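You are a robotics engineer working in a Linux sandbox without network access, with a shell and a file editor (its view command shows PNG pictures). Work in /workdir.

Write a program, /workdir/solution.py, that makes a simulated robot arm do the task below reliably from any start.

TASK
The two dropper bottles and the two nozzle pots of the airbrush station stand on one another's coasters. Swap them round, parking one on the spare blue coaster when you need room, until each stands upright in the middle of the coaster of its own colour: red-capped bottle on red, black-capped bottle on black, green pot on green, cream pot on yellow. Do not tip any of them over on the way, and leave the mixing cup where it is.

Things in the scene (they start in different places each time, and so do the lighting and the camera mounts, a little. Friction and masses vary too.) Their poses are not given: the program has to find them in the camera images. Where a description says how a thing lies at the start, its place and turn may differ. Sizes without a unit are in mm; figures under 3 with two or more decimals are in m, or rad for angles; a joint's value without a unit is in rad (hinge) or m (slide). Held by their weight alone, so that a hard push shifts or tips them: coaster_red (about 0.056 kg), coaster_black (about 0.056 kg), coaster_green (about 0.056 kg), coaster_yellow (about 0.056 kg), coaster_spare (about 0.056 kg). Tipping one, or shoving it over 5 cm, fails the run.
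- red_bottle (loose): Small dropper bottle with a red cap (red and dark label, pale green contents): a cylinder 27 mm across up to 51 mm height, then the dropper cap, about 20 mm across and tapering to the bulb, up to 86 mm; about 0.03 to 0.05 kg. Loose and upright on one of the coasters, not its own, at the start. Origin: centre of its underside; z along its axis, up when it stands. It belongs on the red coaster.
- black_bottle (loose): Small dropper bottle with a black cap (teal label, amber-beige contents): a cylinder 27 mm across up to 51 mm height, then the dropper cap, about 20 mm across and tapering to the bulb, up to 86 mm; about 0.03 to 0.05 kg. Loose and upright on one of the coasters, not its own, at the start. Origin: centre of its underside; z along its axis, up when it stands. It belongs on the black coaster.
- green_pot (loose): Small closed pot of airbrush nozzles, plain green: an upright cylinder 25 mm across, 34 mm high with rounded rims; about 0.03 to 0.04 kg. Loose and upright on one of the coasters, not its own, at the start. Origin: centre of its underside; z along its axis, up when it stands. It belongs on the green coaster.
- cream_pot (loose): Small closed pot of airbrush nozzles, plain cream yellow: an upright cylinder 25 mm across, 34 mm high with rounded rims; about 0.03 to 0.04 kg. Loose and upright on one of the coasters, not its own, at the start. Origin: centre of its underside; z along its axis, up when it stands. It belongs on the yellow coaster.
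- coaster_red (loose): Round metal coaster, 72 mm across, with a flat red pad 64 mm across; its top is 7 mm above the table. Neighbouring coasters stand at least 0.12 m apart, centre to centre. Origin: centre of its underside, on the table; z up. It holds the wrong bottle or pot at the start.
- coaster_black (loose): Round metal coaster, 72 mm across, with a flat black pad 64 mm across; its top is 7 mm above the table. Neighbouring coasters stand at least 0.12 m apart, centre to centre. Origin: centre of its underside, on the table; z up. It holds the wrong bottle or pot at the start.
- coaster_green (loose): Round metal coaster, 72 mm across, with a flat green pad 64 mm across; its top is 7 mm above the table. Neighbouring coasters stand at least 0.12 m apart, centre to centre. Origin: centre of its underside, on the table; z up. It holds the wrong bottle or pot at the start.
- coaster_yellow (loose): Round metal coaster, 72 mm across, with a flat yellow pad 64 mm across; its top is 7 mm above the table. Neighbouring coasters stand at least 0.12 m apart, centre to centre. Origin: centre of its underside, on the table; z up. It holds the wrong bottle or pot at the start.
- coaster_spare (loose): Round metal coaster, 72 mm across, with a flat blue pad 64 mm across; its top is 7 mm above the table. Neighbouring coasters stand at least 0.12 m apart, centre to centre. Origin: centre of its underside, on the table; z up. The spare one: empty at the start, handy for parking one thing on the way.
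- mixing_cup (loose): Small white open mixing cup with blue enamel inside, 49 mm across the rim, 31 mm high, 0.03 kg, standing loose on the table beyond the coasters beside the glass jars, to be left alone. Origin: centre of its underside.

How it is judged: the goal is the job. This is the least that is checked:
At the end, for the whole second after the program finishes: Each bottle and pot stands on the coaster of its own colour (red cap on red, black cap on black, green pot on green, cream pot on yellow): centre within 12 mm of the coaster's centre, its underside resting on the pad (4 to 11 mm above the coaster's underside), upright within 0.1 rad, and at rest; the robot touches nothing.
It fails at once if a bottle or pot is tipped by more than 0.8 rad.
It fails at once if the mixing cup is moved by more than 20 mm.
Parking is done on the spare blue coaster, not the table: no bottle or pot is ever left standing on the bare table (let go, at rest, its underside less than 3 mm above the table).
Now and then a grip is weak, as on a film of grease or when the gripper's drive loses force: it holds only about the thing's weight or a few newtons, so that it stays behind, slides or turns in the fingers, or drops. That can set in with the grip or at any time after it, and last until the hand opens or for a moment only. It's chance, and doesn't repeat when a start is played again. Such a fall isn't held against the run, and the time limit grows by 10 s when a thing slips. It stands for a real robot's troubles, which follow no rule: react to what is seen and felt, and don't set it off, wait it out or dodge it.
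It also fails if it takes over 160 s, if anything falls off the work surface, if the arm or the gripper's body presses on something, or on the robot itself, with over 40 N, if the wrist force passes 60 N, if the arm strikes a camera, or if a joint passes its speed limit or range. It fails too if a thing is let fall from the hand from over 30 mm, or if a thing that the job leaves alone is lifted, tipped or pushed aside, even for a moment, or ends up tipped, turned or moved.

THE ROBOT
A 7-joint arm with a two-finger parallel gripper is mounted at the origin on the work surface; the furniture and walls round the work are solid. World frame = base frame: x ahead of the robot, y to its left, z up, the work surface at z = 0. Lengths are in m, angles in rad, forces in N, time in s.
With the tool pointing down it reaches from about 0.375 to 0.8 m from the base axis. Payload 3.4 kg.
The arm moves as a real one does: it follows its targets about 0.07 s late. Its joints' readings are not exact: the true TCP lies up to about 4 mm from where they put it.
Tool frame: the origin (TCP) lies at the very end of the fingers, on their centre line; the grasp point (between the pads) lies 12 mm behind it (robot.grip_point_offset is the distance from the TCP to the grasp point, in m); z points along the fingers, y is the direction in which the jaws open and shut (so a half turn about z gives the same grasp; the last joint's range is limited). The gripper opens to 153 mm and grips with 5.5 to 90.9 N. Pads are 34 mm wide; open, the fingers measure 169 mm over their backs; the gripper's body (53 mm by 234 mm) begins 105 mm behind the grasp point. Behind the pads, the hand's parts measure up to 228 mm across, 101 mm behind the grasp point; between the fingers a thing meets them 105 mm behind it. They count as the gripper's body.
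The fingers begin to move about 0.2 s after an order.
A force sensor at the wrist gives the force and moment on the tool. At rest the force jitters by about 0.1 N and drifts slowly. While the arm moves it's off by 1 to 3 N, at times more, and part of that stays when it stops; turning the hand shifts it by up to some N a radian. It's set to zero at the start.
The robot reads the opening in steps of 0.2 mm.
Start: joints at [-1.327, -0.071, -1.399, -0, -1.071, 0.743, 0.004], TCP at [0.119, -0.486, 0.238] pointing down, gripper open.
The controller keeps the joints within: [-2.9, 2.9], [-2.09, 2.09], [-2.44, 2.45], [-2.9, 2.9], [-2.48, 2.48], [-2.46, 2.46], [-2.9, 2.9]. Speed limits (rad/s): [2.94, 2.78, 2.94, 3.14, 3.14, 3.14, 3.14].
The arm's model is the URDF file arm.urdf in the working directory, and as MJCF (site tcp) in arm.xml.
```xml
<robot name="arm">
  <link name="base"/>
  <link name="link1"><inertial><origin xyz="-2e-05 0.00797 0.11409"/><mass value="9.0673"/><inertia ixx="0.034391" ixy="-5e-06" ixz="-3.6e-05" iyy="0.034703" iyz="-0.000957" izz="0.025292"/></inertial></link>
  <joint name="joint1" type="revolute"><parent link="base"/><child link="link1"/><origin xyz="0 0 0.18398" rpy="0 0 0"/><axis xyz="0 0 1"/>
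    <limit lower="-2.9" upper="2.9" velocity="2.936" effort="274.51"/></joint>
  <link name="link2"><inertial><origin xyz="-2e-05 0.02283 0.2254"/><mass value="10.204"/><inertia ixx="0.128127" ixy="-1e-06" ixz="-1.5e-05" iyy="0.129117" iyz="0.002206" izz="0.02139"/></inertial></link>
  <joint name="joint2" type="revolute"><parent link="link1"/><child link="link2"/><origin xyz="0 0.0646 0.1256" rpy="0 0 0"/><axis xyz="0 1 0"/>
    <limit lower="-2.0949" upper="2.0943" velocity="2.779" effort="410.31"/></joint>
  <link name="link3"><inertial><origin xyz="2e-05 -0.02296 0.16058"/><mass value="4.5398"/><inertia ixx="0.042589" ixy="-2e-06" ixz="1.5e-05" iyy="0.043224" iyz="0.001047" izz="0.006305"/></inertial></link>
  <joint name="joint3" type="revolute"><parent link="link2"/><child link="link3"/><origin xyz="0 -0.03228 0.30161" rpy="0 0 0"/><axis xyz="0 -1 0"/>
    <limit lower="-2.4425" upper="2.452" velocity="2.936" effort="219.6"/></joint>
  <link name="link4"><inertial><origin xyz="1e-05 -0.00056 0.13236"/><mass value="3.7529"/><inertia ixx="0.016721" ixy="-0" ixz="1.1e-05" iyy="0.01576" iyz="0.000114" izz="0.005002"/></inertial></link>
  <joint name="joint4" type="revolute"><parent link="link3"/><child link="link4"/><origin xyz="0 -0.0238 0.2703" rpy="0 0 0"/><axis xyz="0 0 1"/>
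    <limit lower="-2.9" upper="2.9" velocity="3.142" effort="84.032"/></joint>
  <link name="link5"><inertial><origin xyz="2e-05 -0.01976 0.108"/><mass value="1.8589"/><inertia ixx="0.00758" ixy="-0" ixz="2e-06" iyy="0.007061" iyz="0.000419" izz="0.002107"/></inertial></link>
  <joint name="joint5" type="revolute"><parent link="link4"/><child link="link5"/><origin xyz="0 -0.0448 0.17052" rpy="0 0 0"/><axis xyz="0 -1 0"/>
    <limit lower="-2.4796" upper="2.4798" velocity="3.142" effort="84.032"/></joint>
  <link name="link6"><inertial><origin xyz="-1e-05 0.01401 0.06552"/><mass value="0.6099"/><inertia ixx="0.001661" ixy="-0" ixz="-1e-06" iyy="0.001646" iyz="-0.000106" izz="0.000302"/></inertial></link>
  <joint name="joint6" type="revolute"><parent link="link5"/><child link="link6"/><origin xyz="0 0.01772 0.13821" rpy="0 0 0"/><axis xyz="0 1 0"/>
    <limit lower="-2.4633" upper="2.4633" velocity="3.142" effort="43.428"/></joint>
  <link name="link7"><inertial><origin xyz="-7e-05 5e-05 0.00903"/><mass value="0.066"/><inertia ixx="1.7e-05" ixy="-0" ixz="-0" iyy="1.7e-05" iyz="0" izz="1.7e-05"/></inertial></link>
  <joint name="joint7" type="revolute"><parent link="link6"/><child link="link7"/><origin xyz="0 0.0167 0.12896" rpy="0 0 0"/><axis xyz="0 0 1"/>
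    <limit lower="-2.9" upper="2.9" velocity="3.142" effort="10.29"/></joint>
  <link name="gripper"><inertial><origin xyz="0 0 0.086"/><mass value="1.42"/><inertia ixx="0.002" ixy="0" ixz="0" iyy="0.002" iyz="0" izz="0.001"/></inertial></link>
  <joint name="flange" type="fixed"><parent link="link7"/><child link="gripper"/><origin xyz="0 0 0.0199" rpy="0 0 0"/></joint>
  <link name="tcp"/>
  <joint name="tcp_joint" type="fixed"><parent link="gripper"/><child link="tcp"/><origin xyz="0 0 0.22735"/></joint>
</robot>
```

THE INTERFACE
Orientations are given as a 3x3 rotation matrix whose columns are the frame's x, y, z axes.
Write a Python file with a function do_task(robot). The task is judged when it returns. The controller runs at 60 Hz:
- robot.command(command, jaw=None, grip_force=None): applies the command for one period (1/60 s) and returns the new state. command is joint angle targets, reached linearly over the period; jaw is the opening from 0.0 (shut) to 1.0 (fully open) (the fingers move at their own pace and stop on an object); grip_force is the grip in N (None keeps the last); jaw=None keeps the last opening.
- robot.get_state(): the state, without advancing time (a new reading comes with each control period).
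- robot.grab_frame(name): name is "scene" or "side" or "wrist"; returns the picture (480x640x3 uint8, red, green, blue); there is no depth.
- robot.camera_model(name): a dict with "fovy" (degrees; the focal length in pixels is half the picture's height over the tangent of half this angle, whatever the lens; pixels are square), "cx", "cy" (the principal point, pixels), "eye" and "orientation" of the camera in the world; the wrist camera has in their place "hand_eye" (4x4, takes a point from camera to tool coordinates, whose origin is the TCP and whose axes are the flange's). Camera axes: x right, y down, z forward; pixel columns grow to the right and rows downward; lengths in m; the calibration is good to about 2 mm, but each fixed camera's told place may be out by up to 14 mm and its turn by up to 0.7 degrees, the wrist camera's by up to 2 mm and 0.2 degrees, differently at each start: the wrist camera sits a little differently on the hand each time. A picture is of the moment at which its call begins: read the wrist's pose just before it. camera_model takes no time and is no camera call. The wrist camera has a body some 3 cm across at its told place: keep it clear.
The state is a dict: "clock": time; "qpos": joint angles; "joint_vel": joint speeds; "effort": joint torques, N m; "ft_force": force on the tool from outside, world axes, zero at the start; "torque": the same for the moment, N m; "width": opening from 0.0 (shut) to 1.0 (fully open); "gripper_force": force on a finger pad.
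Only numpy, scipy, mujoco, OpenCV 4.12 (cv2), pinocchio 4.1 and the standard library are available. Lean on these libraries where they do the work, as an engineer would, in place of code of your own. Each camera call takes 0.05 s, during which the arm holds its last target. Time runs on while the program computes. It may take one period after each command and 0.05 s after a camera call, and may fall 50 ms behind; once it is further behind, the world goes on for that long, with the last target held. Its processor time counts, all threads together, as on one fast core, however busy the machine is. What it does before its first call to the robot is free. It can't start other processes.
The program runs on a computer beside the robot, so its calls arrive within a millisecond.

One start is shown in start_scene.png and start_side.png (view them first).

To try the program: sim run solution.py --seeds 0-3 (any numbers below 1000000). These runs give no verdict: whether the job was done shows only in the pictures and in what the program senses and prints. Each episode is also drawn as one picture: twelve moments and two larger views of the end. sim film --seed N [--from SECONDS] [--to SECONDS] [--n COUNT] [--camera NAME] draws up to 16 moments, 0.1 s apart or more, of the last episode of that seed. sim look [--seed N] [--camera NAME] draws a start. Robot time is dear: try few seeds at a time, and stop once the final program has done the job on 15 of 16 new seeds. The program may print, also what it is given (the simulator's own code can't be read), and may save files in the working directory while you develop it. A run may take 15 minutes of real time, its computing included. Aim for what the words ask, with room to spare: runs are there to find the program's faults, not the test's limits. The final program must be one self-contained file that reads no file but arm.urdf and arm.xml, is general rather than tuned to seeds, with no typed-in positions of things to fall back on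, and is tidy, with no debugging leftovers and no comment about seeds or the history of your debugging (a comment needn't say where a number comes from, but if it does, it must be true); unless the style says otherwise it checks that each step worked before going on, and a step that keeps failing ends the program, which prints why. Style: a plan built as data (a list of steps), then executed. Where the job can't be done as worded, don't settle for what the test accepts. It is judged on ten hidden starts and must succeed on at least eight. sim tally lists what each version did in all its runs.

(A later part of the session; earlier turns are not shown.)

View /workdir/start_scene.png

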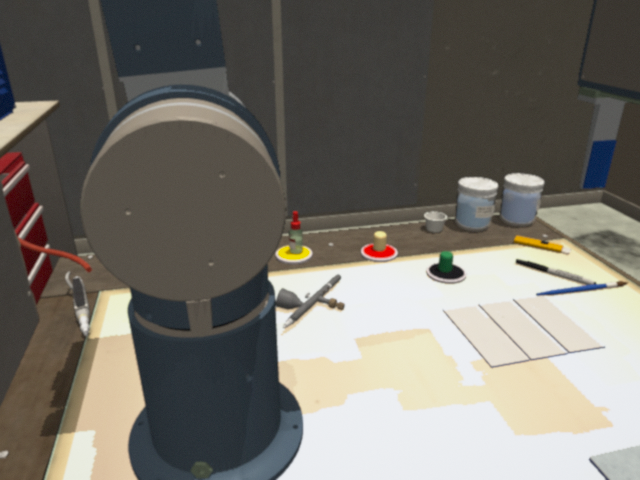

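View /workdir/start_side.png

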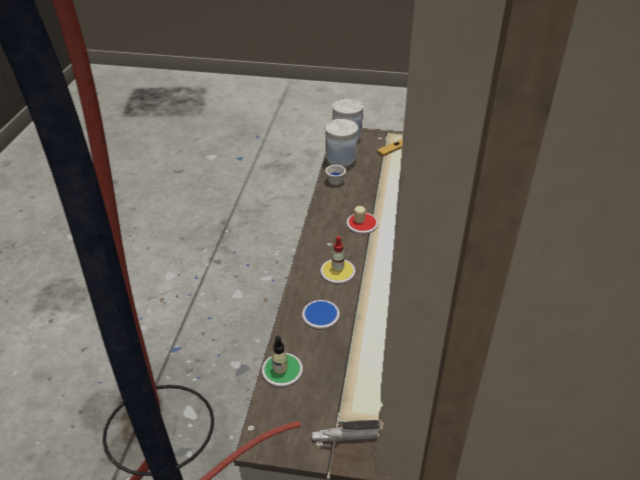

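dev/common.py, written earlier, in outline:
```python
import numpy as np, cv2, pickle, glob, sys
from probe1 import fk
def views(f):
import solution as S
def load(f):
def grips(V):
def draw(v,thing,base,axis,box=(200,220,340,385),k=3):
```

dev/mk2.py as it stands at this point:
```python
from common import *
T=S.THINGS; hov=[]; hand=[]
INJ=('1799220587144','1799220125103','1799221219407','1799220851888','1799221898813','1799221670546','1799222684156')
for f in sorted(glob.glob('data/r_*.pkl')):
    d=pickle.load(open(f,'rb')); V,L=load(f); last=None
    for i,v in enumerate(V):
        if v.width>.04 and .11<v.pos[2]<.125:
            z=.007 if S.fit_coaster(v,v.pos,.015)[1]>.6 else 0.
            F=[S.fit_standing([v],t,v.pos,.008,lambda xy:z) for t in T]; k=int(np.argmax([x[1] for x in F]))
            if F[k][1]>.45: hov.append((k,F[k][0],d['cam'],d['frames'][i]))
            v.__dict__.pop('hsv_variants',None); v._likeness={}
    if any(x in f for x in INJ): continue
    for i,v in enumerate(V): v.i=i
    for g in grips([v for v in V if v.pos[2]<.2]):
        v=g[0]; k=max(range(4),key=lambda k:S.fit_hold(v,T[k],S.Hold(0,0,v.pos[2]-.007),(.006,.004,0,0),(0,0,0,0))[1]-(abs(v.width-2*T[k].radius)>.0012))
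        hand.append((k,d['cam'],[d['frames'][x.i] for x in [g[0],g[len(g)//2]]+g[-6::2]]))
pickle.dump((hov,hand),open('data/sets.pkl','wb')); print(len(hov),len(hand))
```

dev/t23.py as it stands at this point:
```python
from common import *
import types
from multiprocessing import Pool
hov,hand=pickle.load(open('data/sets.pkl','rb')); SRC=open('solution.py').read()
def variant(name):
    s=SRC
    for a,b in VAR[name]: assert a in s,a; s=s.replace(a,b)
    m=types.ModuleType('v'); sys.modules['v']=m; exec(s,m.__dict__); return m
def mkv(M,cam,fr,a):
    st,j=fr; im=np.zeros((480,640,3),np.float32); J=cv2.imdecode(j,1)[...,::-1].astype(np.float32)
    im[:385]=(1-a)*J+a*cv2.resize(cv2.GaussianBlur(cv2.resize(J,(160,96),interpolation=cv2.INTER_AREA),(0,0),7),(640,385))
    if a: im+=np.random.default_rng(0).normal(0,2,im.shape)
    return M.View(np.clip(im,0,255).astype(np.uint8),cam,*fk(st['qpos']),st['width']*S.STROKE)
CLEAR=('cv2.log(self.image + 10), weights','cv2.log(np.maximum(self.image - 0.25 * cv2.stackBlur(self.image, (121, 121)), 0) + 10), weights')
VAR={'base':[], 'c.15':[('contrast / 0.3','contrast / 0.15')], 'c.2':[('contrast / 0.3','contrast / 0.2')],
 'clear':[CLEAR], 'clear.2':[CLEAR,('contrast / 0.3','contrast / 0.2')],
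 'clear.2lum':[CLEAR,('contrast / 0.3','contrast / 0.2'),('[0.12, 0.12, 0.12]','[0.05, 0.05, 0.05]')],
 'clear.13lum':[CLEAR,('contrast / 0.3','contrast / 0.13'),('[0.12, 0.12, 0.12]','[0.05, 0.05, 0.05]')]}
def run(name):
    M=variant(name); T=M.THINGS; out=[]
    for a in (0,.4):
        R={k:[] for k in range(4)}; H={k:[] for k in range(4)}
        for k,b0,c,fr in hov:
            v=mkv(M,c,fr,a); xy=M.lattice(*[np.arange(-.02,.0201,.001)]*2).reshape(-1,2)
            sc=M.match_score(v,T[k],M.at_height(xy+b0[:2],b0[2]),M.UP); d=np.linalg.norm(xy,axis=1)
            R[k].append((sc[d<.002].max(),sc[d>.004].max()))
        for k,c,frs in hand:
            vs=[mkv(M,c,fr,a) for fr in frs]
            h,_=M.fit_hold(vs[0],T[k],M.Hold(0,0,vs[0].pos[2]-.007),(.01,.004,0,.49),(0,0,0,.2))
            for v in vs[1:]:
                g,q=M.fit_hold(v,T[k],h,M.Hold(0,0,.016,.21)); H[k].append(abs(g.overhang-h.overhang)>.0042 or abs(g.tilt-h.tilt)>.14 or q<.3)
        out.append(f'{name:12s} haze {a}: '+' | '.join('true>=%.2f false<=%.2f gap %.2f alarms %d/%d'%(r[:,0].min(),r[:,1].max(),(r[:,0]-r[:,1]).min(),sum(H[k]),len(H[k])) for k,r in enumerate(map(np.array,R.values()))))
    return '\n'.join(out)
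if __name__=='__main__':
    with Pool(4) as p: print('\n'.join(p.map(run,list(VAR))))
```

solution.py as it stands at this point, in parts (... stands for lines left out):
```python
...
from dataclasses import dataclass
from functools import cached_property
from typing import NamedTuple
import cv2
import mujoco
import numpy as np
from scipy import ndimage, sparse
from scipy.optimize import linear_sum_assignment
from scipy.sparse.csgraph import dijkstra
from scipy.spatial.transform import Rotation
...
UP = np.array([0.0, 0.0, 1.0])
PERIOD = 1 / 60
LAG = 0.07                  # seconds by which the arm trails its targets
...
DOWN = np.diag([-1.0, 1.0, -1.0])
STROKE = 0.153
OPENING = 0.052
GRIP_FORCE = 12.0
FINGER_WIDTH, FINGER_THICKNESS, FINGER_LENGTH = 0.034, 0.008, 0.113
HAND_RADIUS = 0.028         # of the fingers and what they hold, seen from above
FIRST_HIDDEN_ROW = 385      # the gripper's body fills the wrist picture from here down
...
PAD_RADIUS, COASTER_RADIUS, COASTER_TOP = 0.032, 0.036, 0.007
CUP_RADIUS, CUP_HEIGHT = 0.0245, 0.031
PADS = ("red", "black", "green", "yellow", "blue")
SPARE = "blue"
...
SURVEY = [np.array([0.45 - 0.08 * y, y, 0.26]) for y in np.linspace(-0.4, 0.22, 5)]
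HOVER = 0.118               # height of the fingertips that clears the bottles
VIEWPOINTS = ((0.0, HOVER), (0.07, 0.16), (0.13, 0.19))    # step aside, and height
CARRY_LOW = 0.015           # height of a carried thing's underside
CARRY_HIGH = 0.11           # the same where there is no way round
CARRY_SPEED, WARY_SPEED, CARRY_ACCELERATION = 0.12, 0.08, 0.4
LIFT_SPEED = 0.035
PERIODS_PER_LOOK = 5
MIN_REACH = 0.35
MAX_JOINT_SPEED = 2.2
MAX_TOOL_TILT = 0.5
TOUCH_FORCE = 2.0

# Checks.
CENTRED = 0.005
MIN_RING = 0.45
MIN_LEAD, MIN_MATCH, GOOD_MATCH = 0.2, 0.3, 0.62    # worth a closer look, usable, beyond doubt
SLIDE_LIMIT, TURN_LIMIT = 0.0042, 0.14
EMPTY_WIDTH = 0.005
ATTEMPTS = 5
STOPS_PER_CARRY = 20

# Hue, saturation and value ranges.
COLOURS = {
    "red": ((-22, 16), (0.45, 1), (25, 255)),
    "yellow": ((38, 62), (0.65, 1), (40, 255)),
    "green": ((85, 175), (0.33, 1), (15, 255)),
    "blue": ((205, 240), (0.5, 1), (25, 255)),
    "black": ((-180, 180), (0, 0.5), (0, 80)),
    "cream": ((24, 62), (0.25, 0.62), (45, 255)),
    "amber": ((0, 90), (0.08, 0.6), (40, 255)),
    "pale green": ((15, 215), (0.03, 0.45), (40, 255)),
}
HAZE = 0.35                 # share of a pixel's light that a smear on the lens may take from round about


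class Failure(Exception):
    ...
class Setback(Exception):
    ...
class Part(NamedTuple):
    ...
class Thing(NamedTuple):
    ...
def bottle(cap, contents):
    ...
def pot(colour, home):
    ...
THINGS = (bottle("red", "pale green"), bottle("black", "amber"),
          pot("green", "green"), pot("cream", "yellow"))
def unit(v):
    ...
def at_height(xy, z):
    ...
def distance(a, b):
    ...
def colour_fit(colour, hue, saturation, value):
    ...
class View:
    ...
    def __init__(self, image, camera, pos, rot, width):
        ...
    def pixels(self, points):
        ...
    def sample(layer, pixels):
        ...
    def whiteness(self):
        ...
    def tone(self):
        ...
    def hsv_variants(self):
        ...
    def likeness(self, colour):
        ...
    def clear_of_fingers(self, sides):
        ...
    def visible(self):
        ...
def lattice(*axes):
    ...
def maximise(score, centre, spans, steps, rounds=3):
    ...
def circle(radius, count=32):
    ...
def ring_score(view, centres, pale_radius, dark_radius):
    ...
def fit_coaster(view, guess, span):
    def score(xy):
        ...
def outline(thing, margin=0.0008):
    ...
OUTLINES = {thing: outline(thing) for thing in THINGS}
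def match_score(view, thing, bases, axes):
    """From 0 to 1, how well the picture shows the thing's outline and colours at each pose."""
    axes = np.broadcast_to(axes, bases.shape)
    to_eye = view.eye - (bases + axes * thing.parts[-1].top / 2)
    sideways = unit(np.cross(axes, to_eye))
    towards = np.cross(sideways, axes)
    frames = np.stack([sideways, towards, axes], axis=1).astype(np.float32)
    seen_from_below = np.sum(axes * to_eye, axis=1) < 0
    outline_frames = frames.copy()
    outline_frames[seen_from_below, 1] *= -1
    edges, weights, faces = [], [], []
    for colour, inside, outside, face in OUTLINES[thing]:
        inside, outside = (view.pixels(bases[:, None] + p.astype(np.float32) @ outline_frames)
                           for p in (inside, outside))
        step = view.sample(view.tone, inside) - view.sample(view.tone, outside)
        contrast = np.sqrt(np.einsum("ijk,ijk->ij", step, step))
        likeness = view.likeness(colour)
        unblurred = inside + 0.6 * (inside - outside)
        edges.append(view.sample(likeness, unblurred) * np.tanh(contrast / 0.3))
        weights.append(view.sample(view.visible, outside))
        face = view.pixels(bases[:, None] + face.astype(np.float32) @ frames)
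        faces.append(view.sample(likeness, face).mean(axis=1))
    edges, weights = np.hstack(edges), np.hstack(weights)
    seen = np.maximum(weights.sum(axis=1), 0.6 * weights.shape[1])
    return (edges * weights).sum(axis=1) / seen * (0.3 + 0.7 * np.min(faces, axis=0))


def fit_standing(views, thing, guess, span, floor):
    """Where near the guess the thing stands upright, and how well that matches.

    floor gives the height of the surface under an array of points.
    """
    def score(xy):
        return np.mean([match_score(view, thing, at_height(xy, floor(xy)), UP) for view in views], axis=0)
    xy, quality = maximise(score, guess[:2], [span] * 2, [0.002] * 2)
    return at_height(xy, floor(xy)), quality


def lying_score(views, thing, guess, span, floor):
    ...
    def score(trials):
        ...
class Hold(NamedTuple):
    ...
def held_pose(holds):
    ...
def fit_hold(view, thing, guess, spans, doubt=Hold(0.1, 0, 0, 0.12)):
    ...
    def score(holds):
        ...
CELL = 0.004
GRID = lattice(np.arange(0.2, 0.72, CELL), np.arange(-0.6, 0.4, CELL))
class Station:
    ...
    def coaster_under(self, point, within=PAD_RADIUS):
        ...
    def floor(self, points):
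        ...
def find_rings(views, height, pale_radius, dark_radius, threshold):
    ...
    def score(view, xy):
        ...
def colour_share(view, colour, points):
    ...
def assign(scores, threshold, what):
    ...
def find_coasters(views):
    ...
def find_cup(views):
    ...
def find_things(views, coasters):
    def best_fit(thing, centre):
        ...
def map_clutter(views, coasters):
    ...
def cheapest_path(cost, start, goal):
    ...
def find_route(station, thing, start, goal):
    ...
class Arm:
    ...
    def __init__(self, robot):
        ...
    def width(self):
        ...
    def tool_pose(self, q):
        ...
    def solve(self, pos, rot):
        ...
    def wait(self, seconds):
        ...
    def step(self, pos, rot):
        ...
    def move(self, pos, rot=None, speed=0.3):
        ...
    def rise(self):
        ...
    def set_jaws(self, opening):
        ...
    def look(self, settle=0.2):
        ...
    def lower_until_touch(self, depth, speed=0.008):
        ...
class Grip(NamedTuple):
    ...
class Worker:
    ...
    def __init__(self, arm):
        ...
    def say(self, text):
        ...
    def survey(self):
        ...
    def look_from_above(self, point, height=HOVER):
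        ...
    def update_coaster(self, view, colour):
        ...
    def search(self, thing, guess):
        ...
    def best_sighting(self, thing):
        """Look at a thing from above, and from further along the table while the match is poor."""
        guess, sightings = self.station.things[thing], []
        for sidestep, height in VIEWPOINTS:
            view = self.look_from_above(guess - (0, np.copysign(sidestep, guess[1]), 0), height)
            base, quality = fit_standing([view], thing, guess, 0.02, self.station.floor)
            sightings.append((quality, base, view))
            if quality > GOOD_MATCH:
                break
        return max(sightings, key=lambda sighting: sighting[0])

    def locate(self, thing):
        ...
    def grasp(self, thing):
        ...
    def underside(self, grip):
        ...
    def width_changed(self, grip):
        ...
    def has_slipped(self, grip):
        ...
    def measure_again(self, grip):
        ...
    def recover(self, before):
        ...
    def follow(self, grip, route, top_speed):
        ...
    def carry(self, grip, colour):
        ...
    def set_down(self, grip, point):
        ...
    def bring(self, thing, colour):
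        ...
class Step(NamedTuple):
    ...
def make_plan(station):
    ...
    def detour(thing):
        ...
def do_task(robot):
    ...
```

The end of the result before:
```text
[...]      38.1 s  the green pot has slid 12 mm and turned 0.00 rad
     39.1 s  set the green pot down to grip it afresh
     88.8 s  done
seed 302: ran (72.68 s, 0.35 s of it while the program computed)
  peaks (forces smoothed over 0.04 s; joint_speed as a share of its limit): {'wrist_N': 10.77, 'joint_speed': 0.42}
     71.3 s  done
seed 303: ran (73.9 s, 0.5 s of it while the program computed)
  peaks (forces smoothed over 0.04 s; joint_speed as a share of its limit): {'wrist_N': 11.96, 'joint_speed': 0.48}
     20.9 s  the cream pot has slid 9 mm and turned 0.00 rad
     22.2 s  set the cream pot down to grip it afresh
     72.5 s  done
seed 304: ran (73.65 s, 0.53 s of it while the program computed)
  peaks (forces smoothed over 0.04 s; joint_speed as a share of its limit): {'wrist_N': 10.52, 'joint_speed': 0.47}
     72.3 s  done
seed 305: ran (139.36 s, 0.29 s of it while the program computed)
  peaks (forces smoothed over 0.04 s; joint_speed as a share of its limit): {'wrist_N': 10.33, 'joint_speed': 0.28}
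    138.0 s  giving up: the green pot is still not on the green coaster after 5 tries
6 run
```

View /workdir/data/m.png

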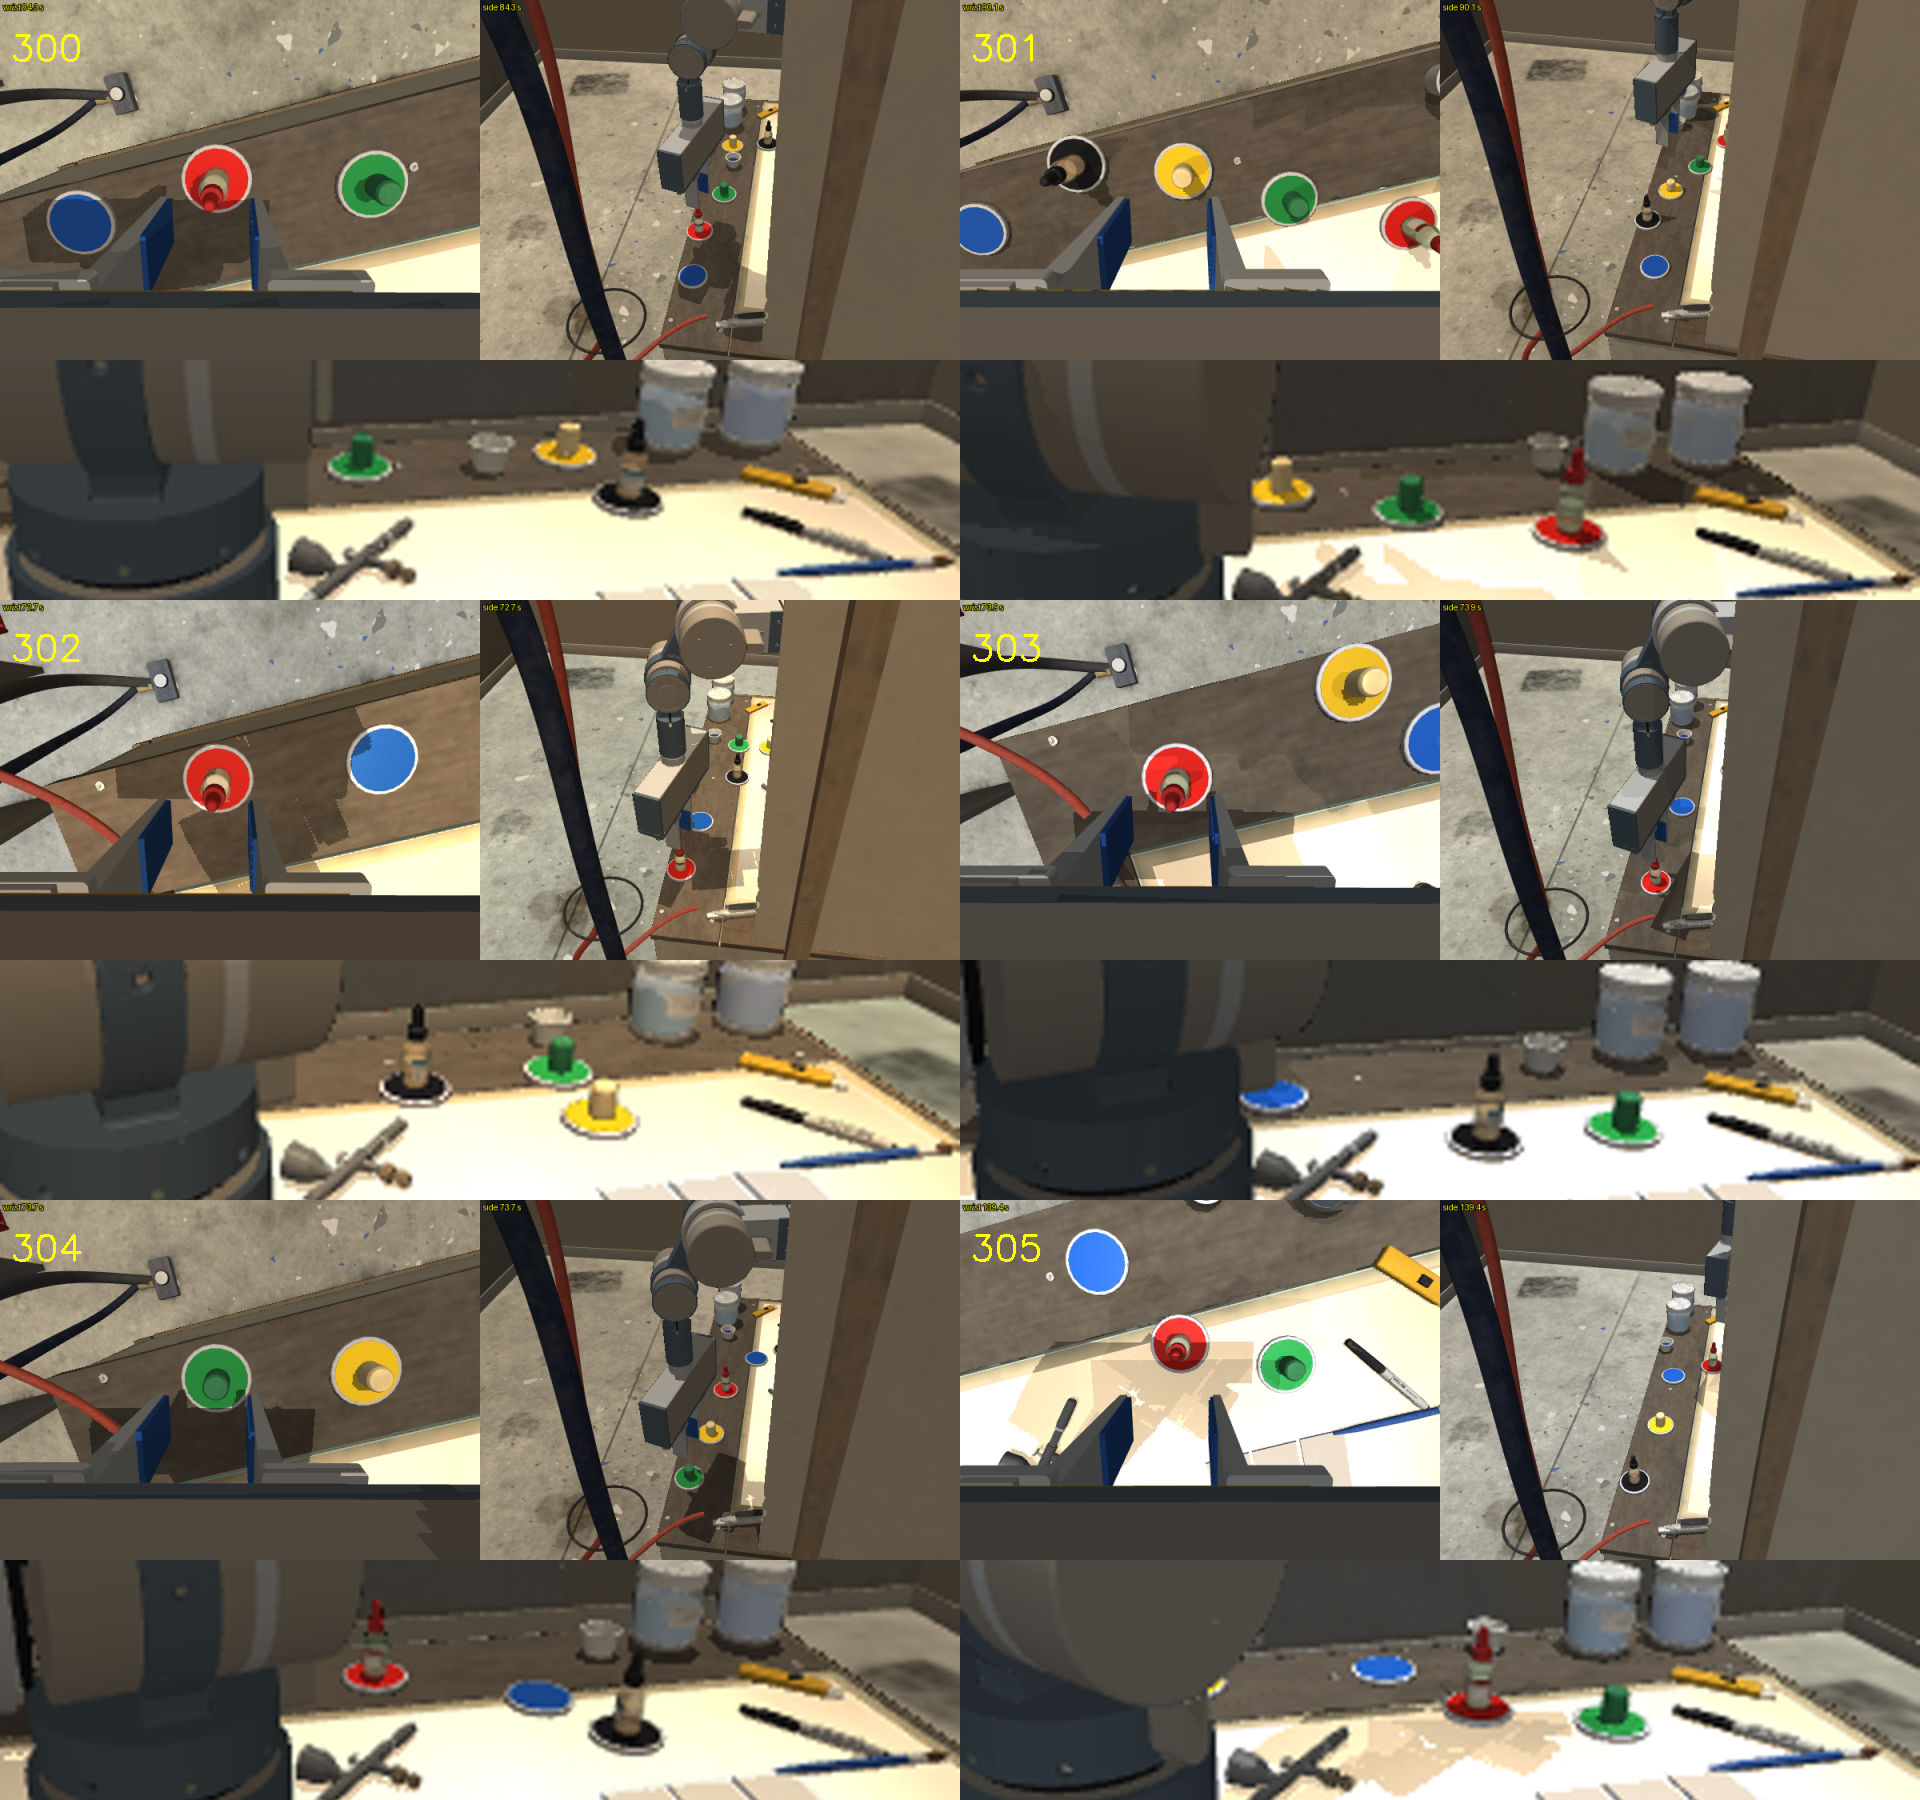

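```bash
cd /workdir; grep -A22 'seed 305: ran' data/h1.txt | cut -c1-110; cat > dev/short.py <<'E'
import sys
sys.path.insert(0,'/workdir'); sys.path.insert(0,'/workdir/dev')
import solution, rec
solution.ATTEMPTS=1
do_task=rec.do_task
E
sim run dev/short.py --seeds 305 | tail -5; cat > dev/t25.py <<'E'
from common import *
T=S.THINGS; V,L=load(sorted(glob.glob('data/r_*.pkl'))[-1]); co=S.find_coasters(V[:5]); c=co['green']; ims=[]
H=[v for v in V if v.width>.04][-3:]
for v in H:
    cc,qc=S.fit_coaster(v,c,.03); b,q=S.fit_standing([v],T[2],c,.02,lambda xy:.007); b2,q2=S.fit_standing([v],T[2],cc,.002,lambda xy:.007)
    print(v.pos,'coaster',cc,f'{qc:.2f}','pot',(b-cc)*1e3,f'{q:.2f}','near centre',(b2-cc)*1e3,f'{q2:.2f}')
    u=v.pixels(cc[None])[0].astype(int); ims.append(draw(v,T[2],b,S.UP,(u[0]-60,u[1]-60,u[0]+60,u[1]+60),5))
    px=v.pixels(np.array([[cc+(0,0,.03),cc+(.011,0,.012),cc+(.025,0,0),cc+(0,.025,0),cc+(0,-.025,0)]])); print([v.sample(x,px)[0].round(2) for x in v.hsv_variants[0]])
sheet(ims,3)
E
python dev/t25.py
```

View /workdir/data/m.png

```text
seed 305: ran (139.36 s, 0.29 s of it while the program computed)
  peaks (forces smoothed over 0.04 s; joint_speed as a share of its limit): {'wrist_N': 10.33, 'joint_speed': 
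  printed:
      8.0 s  park: green pot, blue coaster
     18.7 s  the green pot stands on the blue coaster, 1.5 mm off centre
     18.7 s  move: cream pot, yellow coaster
     29.8 s  the cream pot stands on the yellow coaster, 1.3 mm off centre
     29.8 s  move: red-capped bottle, red coaster
     43.7 s  the red-capped bottle stands on the red coaster, 0.8 mm off centre
     43.7 s  move: black-capped bottle, black coaster
     61.5 s  the black-capped bottle stands on the black coaster, 0.7 mm off centre
     61.5 s  move: green pot, green coaster
     91.9 s  the green pot stands on the green coaster, 1.5 mm off centre
     91.9 s  check: green pot, green coaster
    138.0 s  giving up: the green pot is still not on the green coaster after 5 tries
seed 300 drawn, picture: /workdir/pics/film_46_300.png
seed 301 drawn, picture: /workdir/pics/film_46_301.png
seed 302 drawn, picture: /workdir/pics/film_46_302.png
seed 303 drawn, picture: /workdir/pics/film_46_303.png
seed 304 drawn, picture: /workdir/pics/film_46_304.png
seed 305 drawn, picture: /workdir/pics/film_46_305.png
6 run
     61.1 s  move: green pot, green coaster
     73.8 s  giving up: the green pot is still not on the green coaster after 1 tries
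    data/r_1799228426737.pkl
seed 305 drawn, picture: /workdir/pics/film_47_305.png
1 run
[ 0.3984 -0.4076  0.1161] coaster [ 0.4001 -0.4086  0.007 ] 0.96 pot [15.    13.625  0.   ] 0.42 near centre [ 0.  -0.5  0. ] 0.42
[array([117.59, 111.4 , 127.86, 117.95, 120.13], dtype=float32), array([0.33, 0.29, 0.53, 0.43, 0.46], dtype=float32), array([ 55.59,  50.36, 104.9 ,  73.99,  73.61], dtype=float32)]
[ 0.3995 -0.3386  0.1588] coaster [ 0.3998 -0.4086  0.007 ] 0.98 pot [18.375 -8.875  0.   ] 0.42 near centre [ 0.5 -2.5  0. ] 0.36
[array([122.99, 118.32, 126.72, 118.16, 130.91], dtype=float32), array([0.29, 0.22, 0.48, 0.42, 0.59], dtype=float32), array([ 64.87,  55.63, 100.61,  75.63, 141.19], dtype=float32)]
[ 0.3996 -0.2786  0.1892] coaster [ 0.3994 -0.4082  0.007 ] 0.99 pot [-5.25 -7.25  0.  ] 0.49 near centre [ 0. -3.  0.] 0.26
[array([136.47, 124.28, 130.96, 129.07, 133.05], dtype=float32), array([0.47, 0.25, 0.6 , 0.58, 0.62], dtype=float32), array([129.49,  64.41, 172.39, 147.26, 167.05], dtype=float32)]
```

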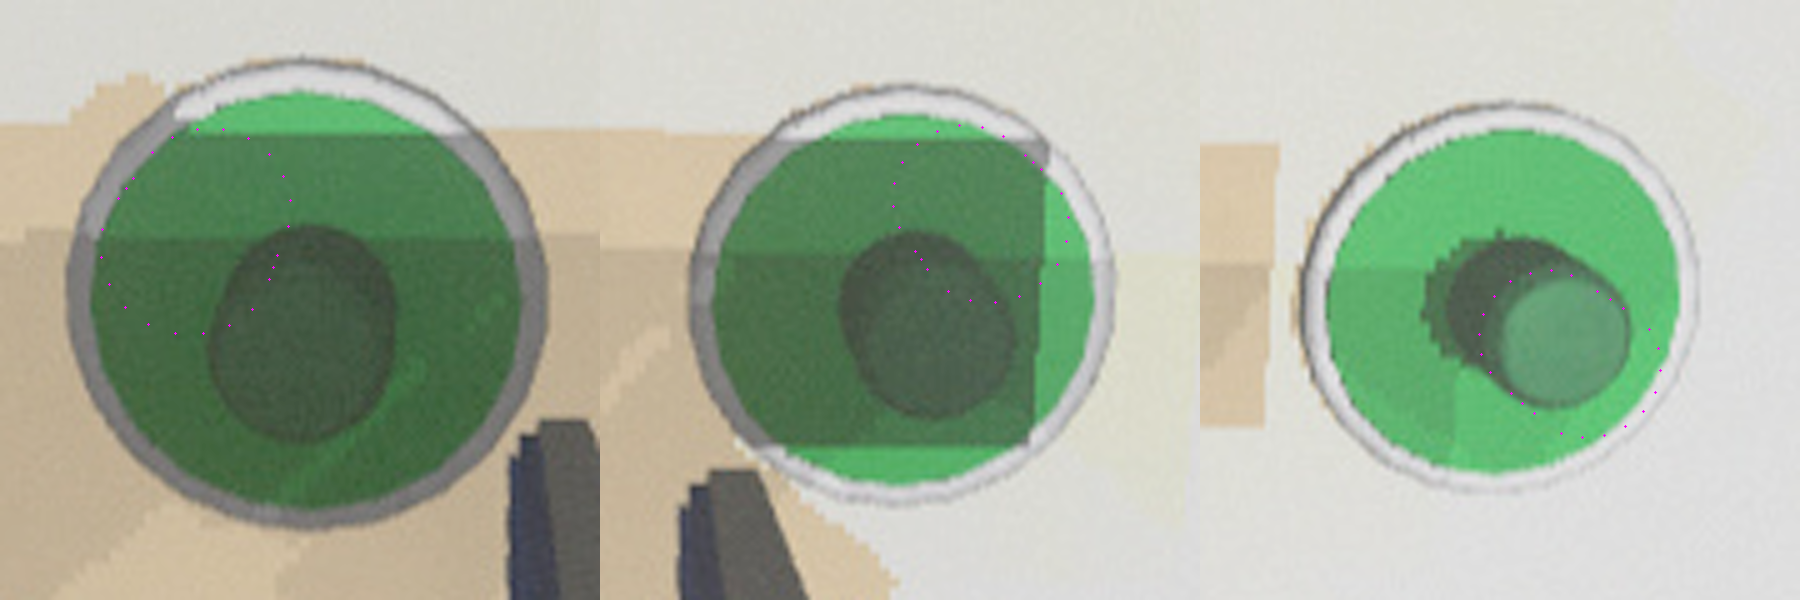

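```bash
cd /workdir; cat > dev/mk3.py <<'E'
from common import *
hard=[]
for f in ('data/r_1799228426737.pkl','data/r_1799226981759.pkl'):
    d=pickle.load(open(f,'rb')); V,L=load(f); co=S.find_coasters(V[:5])
    for k,th in enumerate(S.THINGS):
        c=co[th.home]
        # frames after the thing was last carried to its home
        ends=[i for i,v in enumerate(V) if v.width<.04 and v.pos[2]<.05 and S.distance(v.pos,c)<.006 and abs(v.width-2*th.radius)<.0012 and V[i-8].width<.04 and S.distance(V[i-8].pos,c)>.01]
        if not ends: continue
        for i in range(ends[-1],len(V)):
            v=V[i]
            if v.width>.04 and abs(v.pos[0]-c[0])<.022 and abs(v.pos[1]-c[1])<.15:
                cc,q=S.fit_coaster(v,c,.01)
                if q>.8: hard.append((k,cc,d['cam'],d['frames'][i]))
pickle.dump(hard,open('data/hard.pkl','wb')); print(len(hard),[h[0] for h in hard])
E
python dev/mk3.py; cat > dev/t26.py <<'E'
from common import *
import types
from multiprocessing import Pool
hov,hand=pickle.load(open('data/sets.pkl','rb')); hard=pickle.load(open('data/hard.pkl','rb')); SRC=open('solution.py').read()
def variant(name):
    s=SRC
    for a,b in VAR[name]: assert a in s,a; s=s.replace(a,b)
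    m=types.ModuleType('v'); sys.modules['v']=m; exec(s,m.__dict__); return m
def mkv(M,cam,fr,mode):
    st,j=fr; im=np.zeros((480,640,3),np.float32); J=cv2.imdecode(j,1)[...,::-1].astype(np.float32)
    if mode=='haze': J=.6*J+.4*cv2.resize(cv2.GaussianBlur(cv2.resize(J,(160,96),interpolation=cv2.INTER_AREA),(0,0),7),(640,385))
    if mode=='flare': J=.75*J+38
    im[:385]=J
    if mode in('haze','flare'): im+=np.random.default_rng(0).normal(0,2,im.shape)
    return M.View(np.clip(im,0,255).astype(np.uint8),cam,*fk(st['qpos']),st['width']*S.STROKE)
SAT=[('(85, 175), (0.33, 1)','(80, 185), (0.16, 1)'),('(24, 62), (0.25, 0.62)','(22, 65), (0.16, 0.62)'),('(-22, 16), (0.45, 1)','(-25, 16), (0.36, 1)'),('(0, 0.5), (0, 80)','(0, 0.5), (0, 90)')]
VAR={'base':[], 'sat':SAT,'sat.2':SAT+[('contrast / 0.3','contrast / 0.2')],'sat.15':SAT+[('contrast / 0.3','contrast / 0.15')]}
def run(name):
    M=variant(name); T=M.THINGS; out=[]
    for mode,D in (('real',hard),('clean',hov),('haze',hov),('flare',hov)):
        R={k:[] for k in range(4)}; H={k:[] for k in range(4)}
        for k,b0,c,fr in D:
            v=mkv(M,c,fr,mode); xy=M.lattice(*[np.arange(-.02,.0201,.001)]*2).reshape(-1,2)
            sc=M.match_score(v,T[k],M.at_height(xy+b0[:2],b0[2]),M.UP); d=np.linalg.norm(xy,axis=1)
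            r=.0035 if mode=='real' else .002; pr=sc-10*d
            R[k].append((sc[d<r].max(),sc[d>r+.002].max(),d[sc.argmax()]>.0045,d[pr.argmax()]>.0045))
        for k,c,frs in ([] if mode=='real' else hand):
            vs=[mkv(M,c,fr,mode) for fr in frs]
            h,_=M.fit_hold(vs[0],T[k],M.Hold(0,0,vs[0].pos[2]-.007),(.006,.004,0,.49),(0,0,0,.2))
            for v in vs[1:]:
                g,q=M.fit_hold(v,T[k],h,M.Hold(0,0,.016,.21)); H[k].append(abs(g.overhang-h.overhang)>.0042 or abs(g.tilt-h.tilt)>.14 or q<.3)
        out.append(f'{name:7s}{mode:6s}'+' | '.join('t>=%.2f f<=%.2f gap %5.2f wrong %d/%d al %d'%(r[:,0].min(),r[:,1].max(),(r[:,0]-r[:,1]).min(),r[:,2].sum(),r[:,3].sum(),sum(H[k])) for k,r in enumerate(map(np.array,R.values()))))
    return '\n'.join(out)
if __name__=='__main__':
    with Pool(4) as p: print('\n'.join(p.map(run,list(VAR))))
E
python dev/t26.py
```

```text
27 [0, 0, 1, 1, 1, 2, 2, 2, 3, 0, 0, 0, 0, 1, 1, 1, 1, 1, 1, 2, 2, 2, 2, 2, 2, 3, 3]
base   real  t>=0.31 f<=0.35 gap  0.02 wrong 0/0 al 0 | t>=0.39 f<=0.34 gap  0.14 wrong 0/0 al 0 | t>=0.27 f<=0.51 gap -0.22 wrong 3/1 al 0 | t>=0.74 f<=0.33 gap  0.42 wrong 0/0 al 0
base   clean t>=0.65 f<=0.53 gap  0.27 wrong 0/0 al 0 | t>=0.47 f<=0.48 gap  0.19 wrong 0/0 al 4 | t>=0.70 f<=0.61 gap  0.19 wrong 0/0 al 0 | t>=0.51 f<=0.49 gap  0.19 wrong 0/0 al 0
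base   haze  t>=0.19 f<=0.43 gap -0.05 wrong 1/0 al 0 | t>=0.33 f<=0.39 gap  0.09 wrong 0/0 al 4 | t>=0.37 f<=0.50 gap -0.07 wrong 3/0 al 0 | t>=0.34 f<=0.45 gap  0.11 wrong 0/0 al 0
base   flare t>=0.47 f<=0.44 gap  0.13 wrong 0/0 al 0 | t>=0.37 f<=0.35 gap  0.15 wrong 0/0 al 4 | t>=0.15 f<=0.46 gap -0.21 wrong 11/3 al 0 | t>=0.38 f<=0.44 gap  0.17 wrong 0/0 al 0
sat    real  t>=0.57 f<=0.36 gap  0.28 wrong 0/0 al 0 | t>=0.39 f<=0.35 gap  0.13 wrong 0/0 al 0 | t>=0.50 f<=0.51 gap  0.00 wrong 0/0 al 0 | t>=0.74 f<=0.33 gap  0.42 wrong 0/0 al 0
sat    clean t>=0.65 f<=0.53 gap  0.27 wrong 0/0 al 0 | t>=0.47 f<=0.49 gap  0.18 wrong 0/0 al 4 | t>=0.70 f<=0.61 gap  0.19 wrong 0/0 al 0 | t>=0.51 f<=0.53 gap  0.15 wrong 0/0 al 0
sat    haze  t>=0.37 f<=0.44 gap  0.05 wrong 0/0 al 0 | t>=0.33 f<=0.40 gap  0.08 wrong 0/0 al 4 | t>=0.37 f<=0.50 gap -0.07 wrong 3/0 al 0 | t>=0.34 f<=0.45 gap  0.08 wrong 0/0 al 0
sat    flare t>=0.54 f<=0.44 gap  0.24 wrong 0/0 al 0 | t>=0.37 f<=0.36 gap  0.15 wrong 0/0 al 4 | t>=0.41 f<=0.47 gap  0.01 wrong 0/0 al 0 | t>=0.38 f<=0.46 gap  0.11 wrong 0/0 al 0
sat.2  real  t>=0.67 f<=0.44 gap  0.30 wrong 0/0 al 0 | t>=0.50 f<=0.44 gap  0.14 wrong 0/0 al 0 | t>=0.65 f<=0.61 gap  0.05 wrong 0/0 al 0 | t>=0.85 f<=0.42 gap  0.44 wrong 0/0 al 0
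sat.2  clean t>=0.74 f<=0.61 gap  0.24 wrong 0/0 al 4 | t>=0.61 f<=0.59 gap  0.20 wrong 0/0 al 4 | t>=0.83 f<=0.70 gap  0.20 wrong 0/0 al 0 | t>=0.65 f<=0.58 gap  0.19 wrong 0/0 al 0
sat.2  haze  t>=0.45 f<=0.54 gap  0.06 wrong 0/0 al 0 | t>=0.45 f<=0.52 gap  0.12 wrong 0/0 al 4 | t>=0.51 f<=0.59 gap -0.00 wrong 1/0 al 0 | t>=0.47 f<=0.52 gap  0.11 wrong 0/0 al 0
sat.2  flare t>=0.66 f<=0.52 gap  0.24 wrong 0/0 al 0 | t>=0.49 f<=0.46 gap  0.18 wrong 0/0 al 3 | t>=0.56 f<=0.56 gap  0.09 wrong 0/0 al 0 | t>=0.52 f<=0.53 gap  0.15 wrong 0/0 al 0
sat.15 real  t>=0.73 f<=0.49 gap  0.29 wrong 0/0 al 0 | t>=0.57 f<=0.50 gap  0.14 wrong 0/0 al 0 | t>=0.74 f<=0.69 gap  0.06 wrong 0/0 al 0 | t>=0.91 f<=0.49 gap  0.43 wrong 0/0 al 0
sat.15 clean t>=0.79 f<=0.66 gap  0.21 wrong 0/0 al 3 | t>=0.70 f<=0.66 gap  0.19 wrong 0/0 al 8 | t>=0.89 f<=0.77 gap  0.18 wrong 0/0 al 0 | t>=0.73 f<=0.63 gap  0.21 wrong 0/0 al 0
sat.15 haze  t>=0.49 f<=0.60 gap  0.06 wrong 0/0 al 2 | t>=0.55 f<=0.61 gap  0.15 wrong 0/0 al 4 | t>=0.62 f<=0.66 gap  0.04 wrong 0/0 al 0 | t>=0.56 f<=0.56 gap  0.14 wrong 0/0 al 0
sat.15 flare t>=0.72 f<=0.59 gap  0.23 wrong 0/0 al 0 | t>=0.59 f<=0.54 gap  0.19 wrong 0/0 al 3 | t>=0.67 f<=0.62 gap  0.16 wrong 0/0 al 0 | t>=0.61 f<=0.60 gap  0.17 wrong 0/0 al 0
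```

```bash
cd /workdir; python - <<'E'
s=open('solution.py').read()
def rep(a,b):
    global s
    assert s.count(a)==1,(a,s.count(a)); s=s.replace(a,b)
for a,b in [('(85, 175), (0.33, 1)','(80, 185), (0.16, 1)'),('(24, 62), (0.25, 0.62)','(22, 65), (0.16, 0.62)'),('(-22, 16), (0.45, 1)','(-25, 16), (0.36, 1)'),('(0, 0.5), (0, 80)','(0, 0.5), (0, 90)'),('contrast / 0.3','contrast / 0.25')]: rep(a,b)
rep('def fit_standing(views, thing, guess, span, floor):','def fit_standing(views, thing, guess, span, floor, stray_cost=0.0):')
rep('''    floor gives the height of the surface under an array of points.
''','''    floor gives the height of the surface under an array of points; stray_cost is
    taken off the match for each metre from the guess.
''')
rep('''        return np.mean([match_score(view, thing, at_height(xy, floor(xy)), UP) for view in views], axis=0)
''','''        matches = [match_score(view, thing, at_height(xy, floor(xy)), UP) for view in views]
        return np.mean(matches, axis=0) - stray_cost * distance(xy, guess)
''')
rep('guess, 0.02, self.station.floor)','guess, 0.02, self.station.floor, STRAY_COST)')
rep('SLIDE_LIMIT, TURN_LIMIT =','STRAY_COST = 12.0           # keeps the edge of a pad from passing for a thing of the same colour\nSLIDE_LIMIT, TURN_LIMIT =')
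open('solution.py','w').write(s)
E
cat > dev/t27.py <<'E'
from common import *
import itertools
from multiprocessing import Pool
T=S.THINGS
def one(f):
    V,L=load(f); SV=V[:5] if V[4].pos[2]>.2 else V[:4]; co=S.find_coasters(SV); S.find_cup(SV); out=[]
    rings=S.find_rings(SV,.007,.034,.029,.75)
    sh=np.array([[S.colour_share(v,k,c+S.circle(.027)) for c,v in rings] for k in S.PADS])
    pt=sorted(sh[range(5),p].sum() for p in itertools.permutations(range(len(rings)),5))
    Q=np.array([[max(S.fit_standing([v],t,c,.018,lambda xy:.007)[1] for v in sorted(SV,key=lambda v:S.distance(v.pos,c))[:3]) for k,c in co.items() if k!='blue'] for t in T])
    tot=sorted((Q[range(4),p].sum(),Q[range(4),p].min()) for p in itertools.permutations(range(4)))
    out.append(f[-10:-4]+' rings %d pad margin %.2f | things min %.2f margin %.2f'%(len(rings),pt[-1]-pt[-2],tot[-1][1],tot[-1][0]-tot[-2][0]))
    st=S.Station(co,{},None,None)
    for i in range(5,len(V)-3):
        a,b=V[i:i+2]
        if all(.18<v.pos[2]<.2 and v.width>.04 for v in(a,b)) and abs(b.pos[1]-a.pos[1]-.1)<.005 and V[i-1].width<.03:
            g=(a.pos+b.pos)/2; F=[S.fit_standing([a,b],t,g,.012,st.floor) for t in T]; k=int(np.argmax([x[1] for x in F]))
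            p,q=S.fit_standing([a,b],T[k],g,.04,st.floor)
            out.append(f'      search {T[k].name} off {S.distance(p,F[k][0])*1e3:.0f} standing {q:.2f} lying {S.lying_score([a,b],T[k],g,.04,st.floor):.2f}')
    return '\n'.join(out)
if __name__=='__main__':
    with Pool(3,maxtasksperchild=1) as p: print('\n'.join(p.map(one,sorted(glob.glob('data/r_*.pkl')),1)))
E
python dev/t27.py; python - <<'E'
import sys,os; os.chdir('/workdir'); sys.path.insert(0,'dev')
import t26; from common import *
for k,c,cam,fr in t26.hard:
    v=t26.mkv(S,cam,fr,'real'); b,q=S.fit_standing([v],S.THINGS[k],c+(.002,.002,0),.02,lambda xy:.007,S.STRAY_COST); print(f'{k}:{S.distance(b,c)*1e3:.1f}mm/{q:.2f}',end='  ')
E
```

```text
953834 rings 5 pad margin 1.75 | things min 0.75 margin 0.69
002221 rings 5 pad margin 1.54 | things min 0.86 margin 0.55
003252 rings 5 pad margin 1.90 | things min 0.86 margin 1.00
816551 rings 5 pad margin 1.86 | things min 0.86 margin 0.89
833640 rings 5 pad margin 1.71 | things min 0.85 margin 0.89
866230 rings 5 pad margin 1.76 | things min 0.85 margin 0.81
900826 rings 5 pad margin 1.63 | things min 0.78 margin 0.81
125103 rings 5 pad margin 1.75 | things min 0.77 margin 0.90
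587144 rings 5 pad margin 1.51 | things min 0.83 margin 0.84
851888 rings 5 pad margin 1.75 | things min 0.77 margin 0.90
      search green pot off 0 standing 0.91 lying 0.42
      search black-capped bottle off 0 standing 0.41 lying 0.28
219407 rings 5 pad margin 1.51 | things min 0.83 margin 0.84
      search red-capped bottle off 0 standing 0.58 lying 0.20
      search cream pot off 0 standing 0.81 lying 0.38
      search red-capped bottle off 0 standing 0.60 lying 0.42
      search black-capped bottle off 0 standing 0.52 lying 0.26
670546 rings 5 pad margin 1.75 | things min 0.81 margin 0.92
      search green pot off 0 standing 0.96 lying 0.45
      search cream pot off 0 standing 0.55 lying 0.47
      search cream pot off 0 standing 0.53 lying 0.45
      search cream pot off 0 standing 0.64 lying 0.43
      search green pot off 0 standing 0.94 lying 0.46
898813 rings 5 pad margin 1.75 | things min 0.77 margin 0.90
      search green pot off 0 standing 0.91 lying 0.41
      search black-capped bottle off 0 standing 0.41 lying 0.34
      search red-capped bottle off 0 standing 0.56 lying 0.18
      search cream pot off 0 standing 0.57 lying 0.39
      search cream pot off 0 standing 0.56 lying 0.36
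684156 rings 5 pad margin 1.64 | things min 0.83 margin 0.82
979385 rings 5 pad margin 1.78 | things min 0.81 margin 0.89
981759 rings 5 pad margin 1.78 | things min 0.81 margin 0.89
248915 rings 5 pad margin 1.79 | things min 0.79 margin 0.96
      search green pot off 0 standing 0.97 lying 0.49
      search cream pot off 0 standing 0.47 lying 0.60
      search green pot off 0 standing 0.98 lying 0.43
426737 rings 5 pad margin 1.54 | things min 0.77 margin 0.83
0:0.5mm/0.68  0:0.5mm/0.70  1:1.0mm/0.54  1:1.6mm/0.43  1:0.7mm/0.54  2:0.7mm/0.60  2:1.1mm/0.53  2:1.1mm/0.72  3:1.4mm/0.91  0:1.1mm/0.61  0:0.5mm/0.70  0:1.0mm/0.58  0:0.7mm/0.70  1:1.1mm/0.50  1:1.0mm/0.47  1:0.0mm/0.51  1:1.1mm/0.49  1:0.5mm/0.47  1:1.1mm/0.48  2:0.5mm/0.55  2:0.0mm/0.65  2:1.0mm/0.71  2:0.5mm/0.57  2:0.5mm/0.64  2:1.0mm/0.69  3:1.1mm/0.78  3:1.1mm/0.77
```

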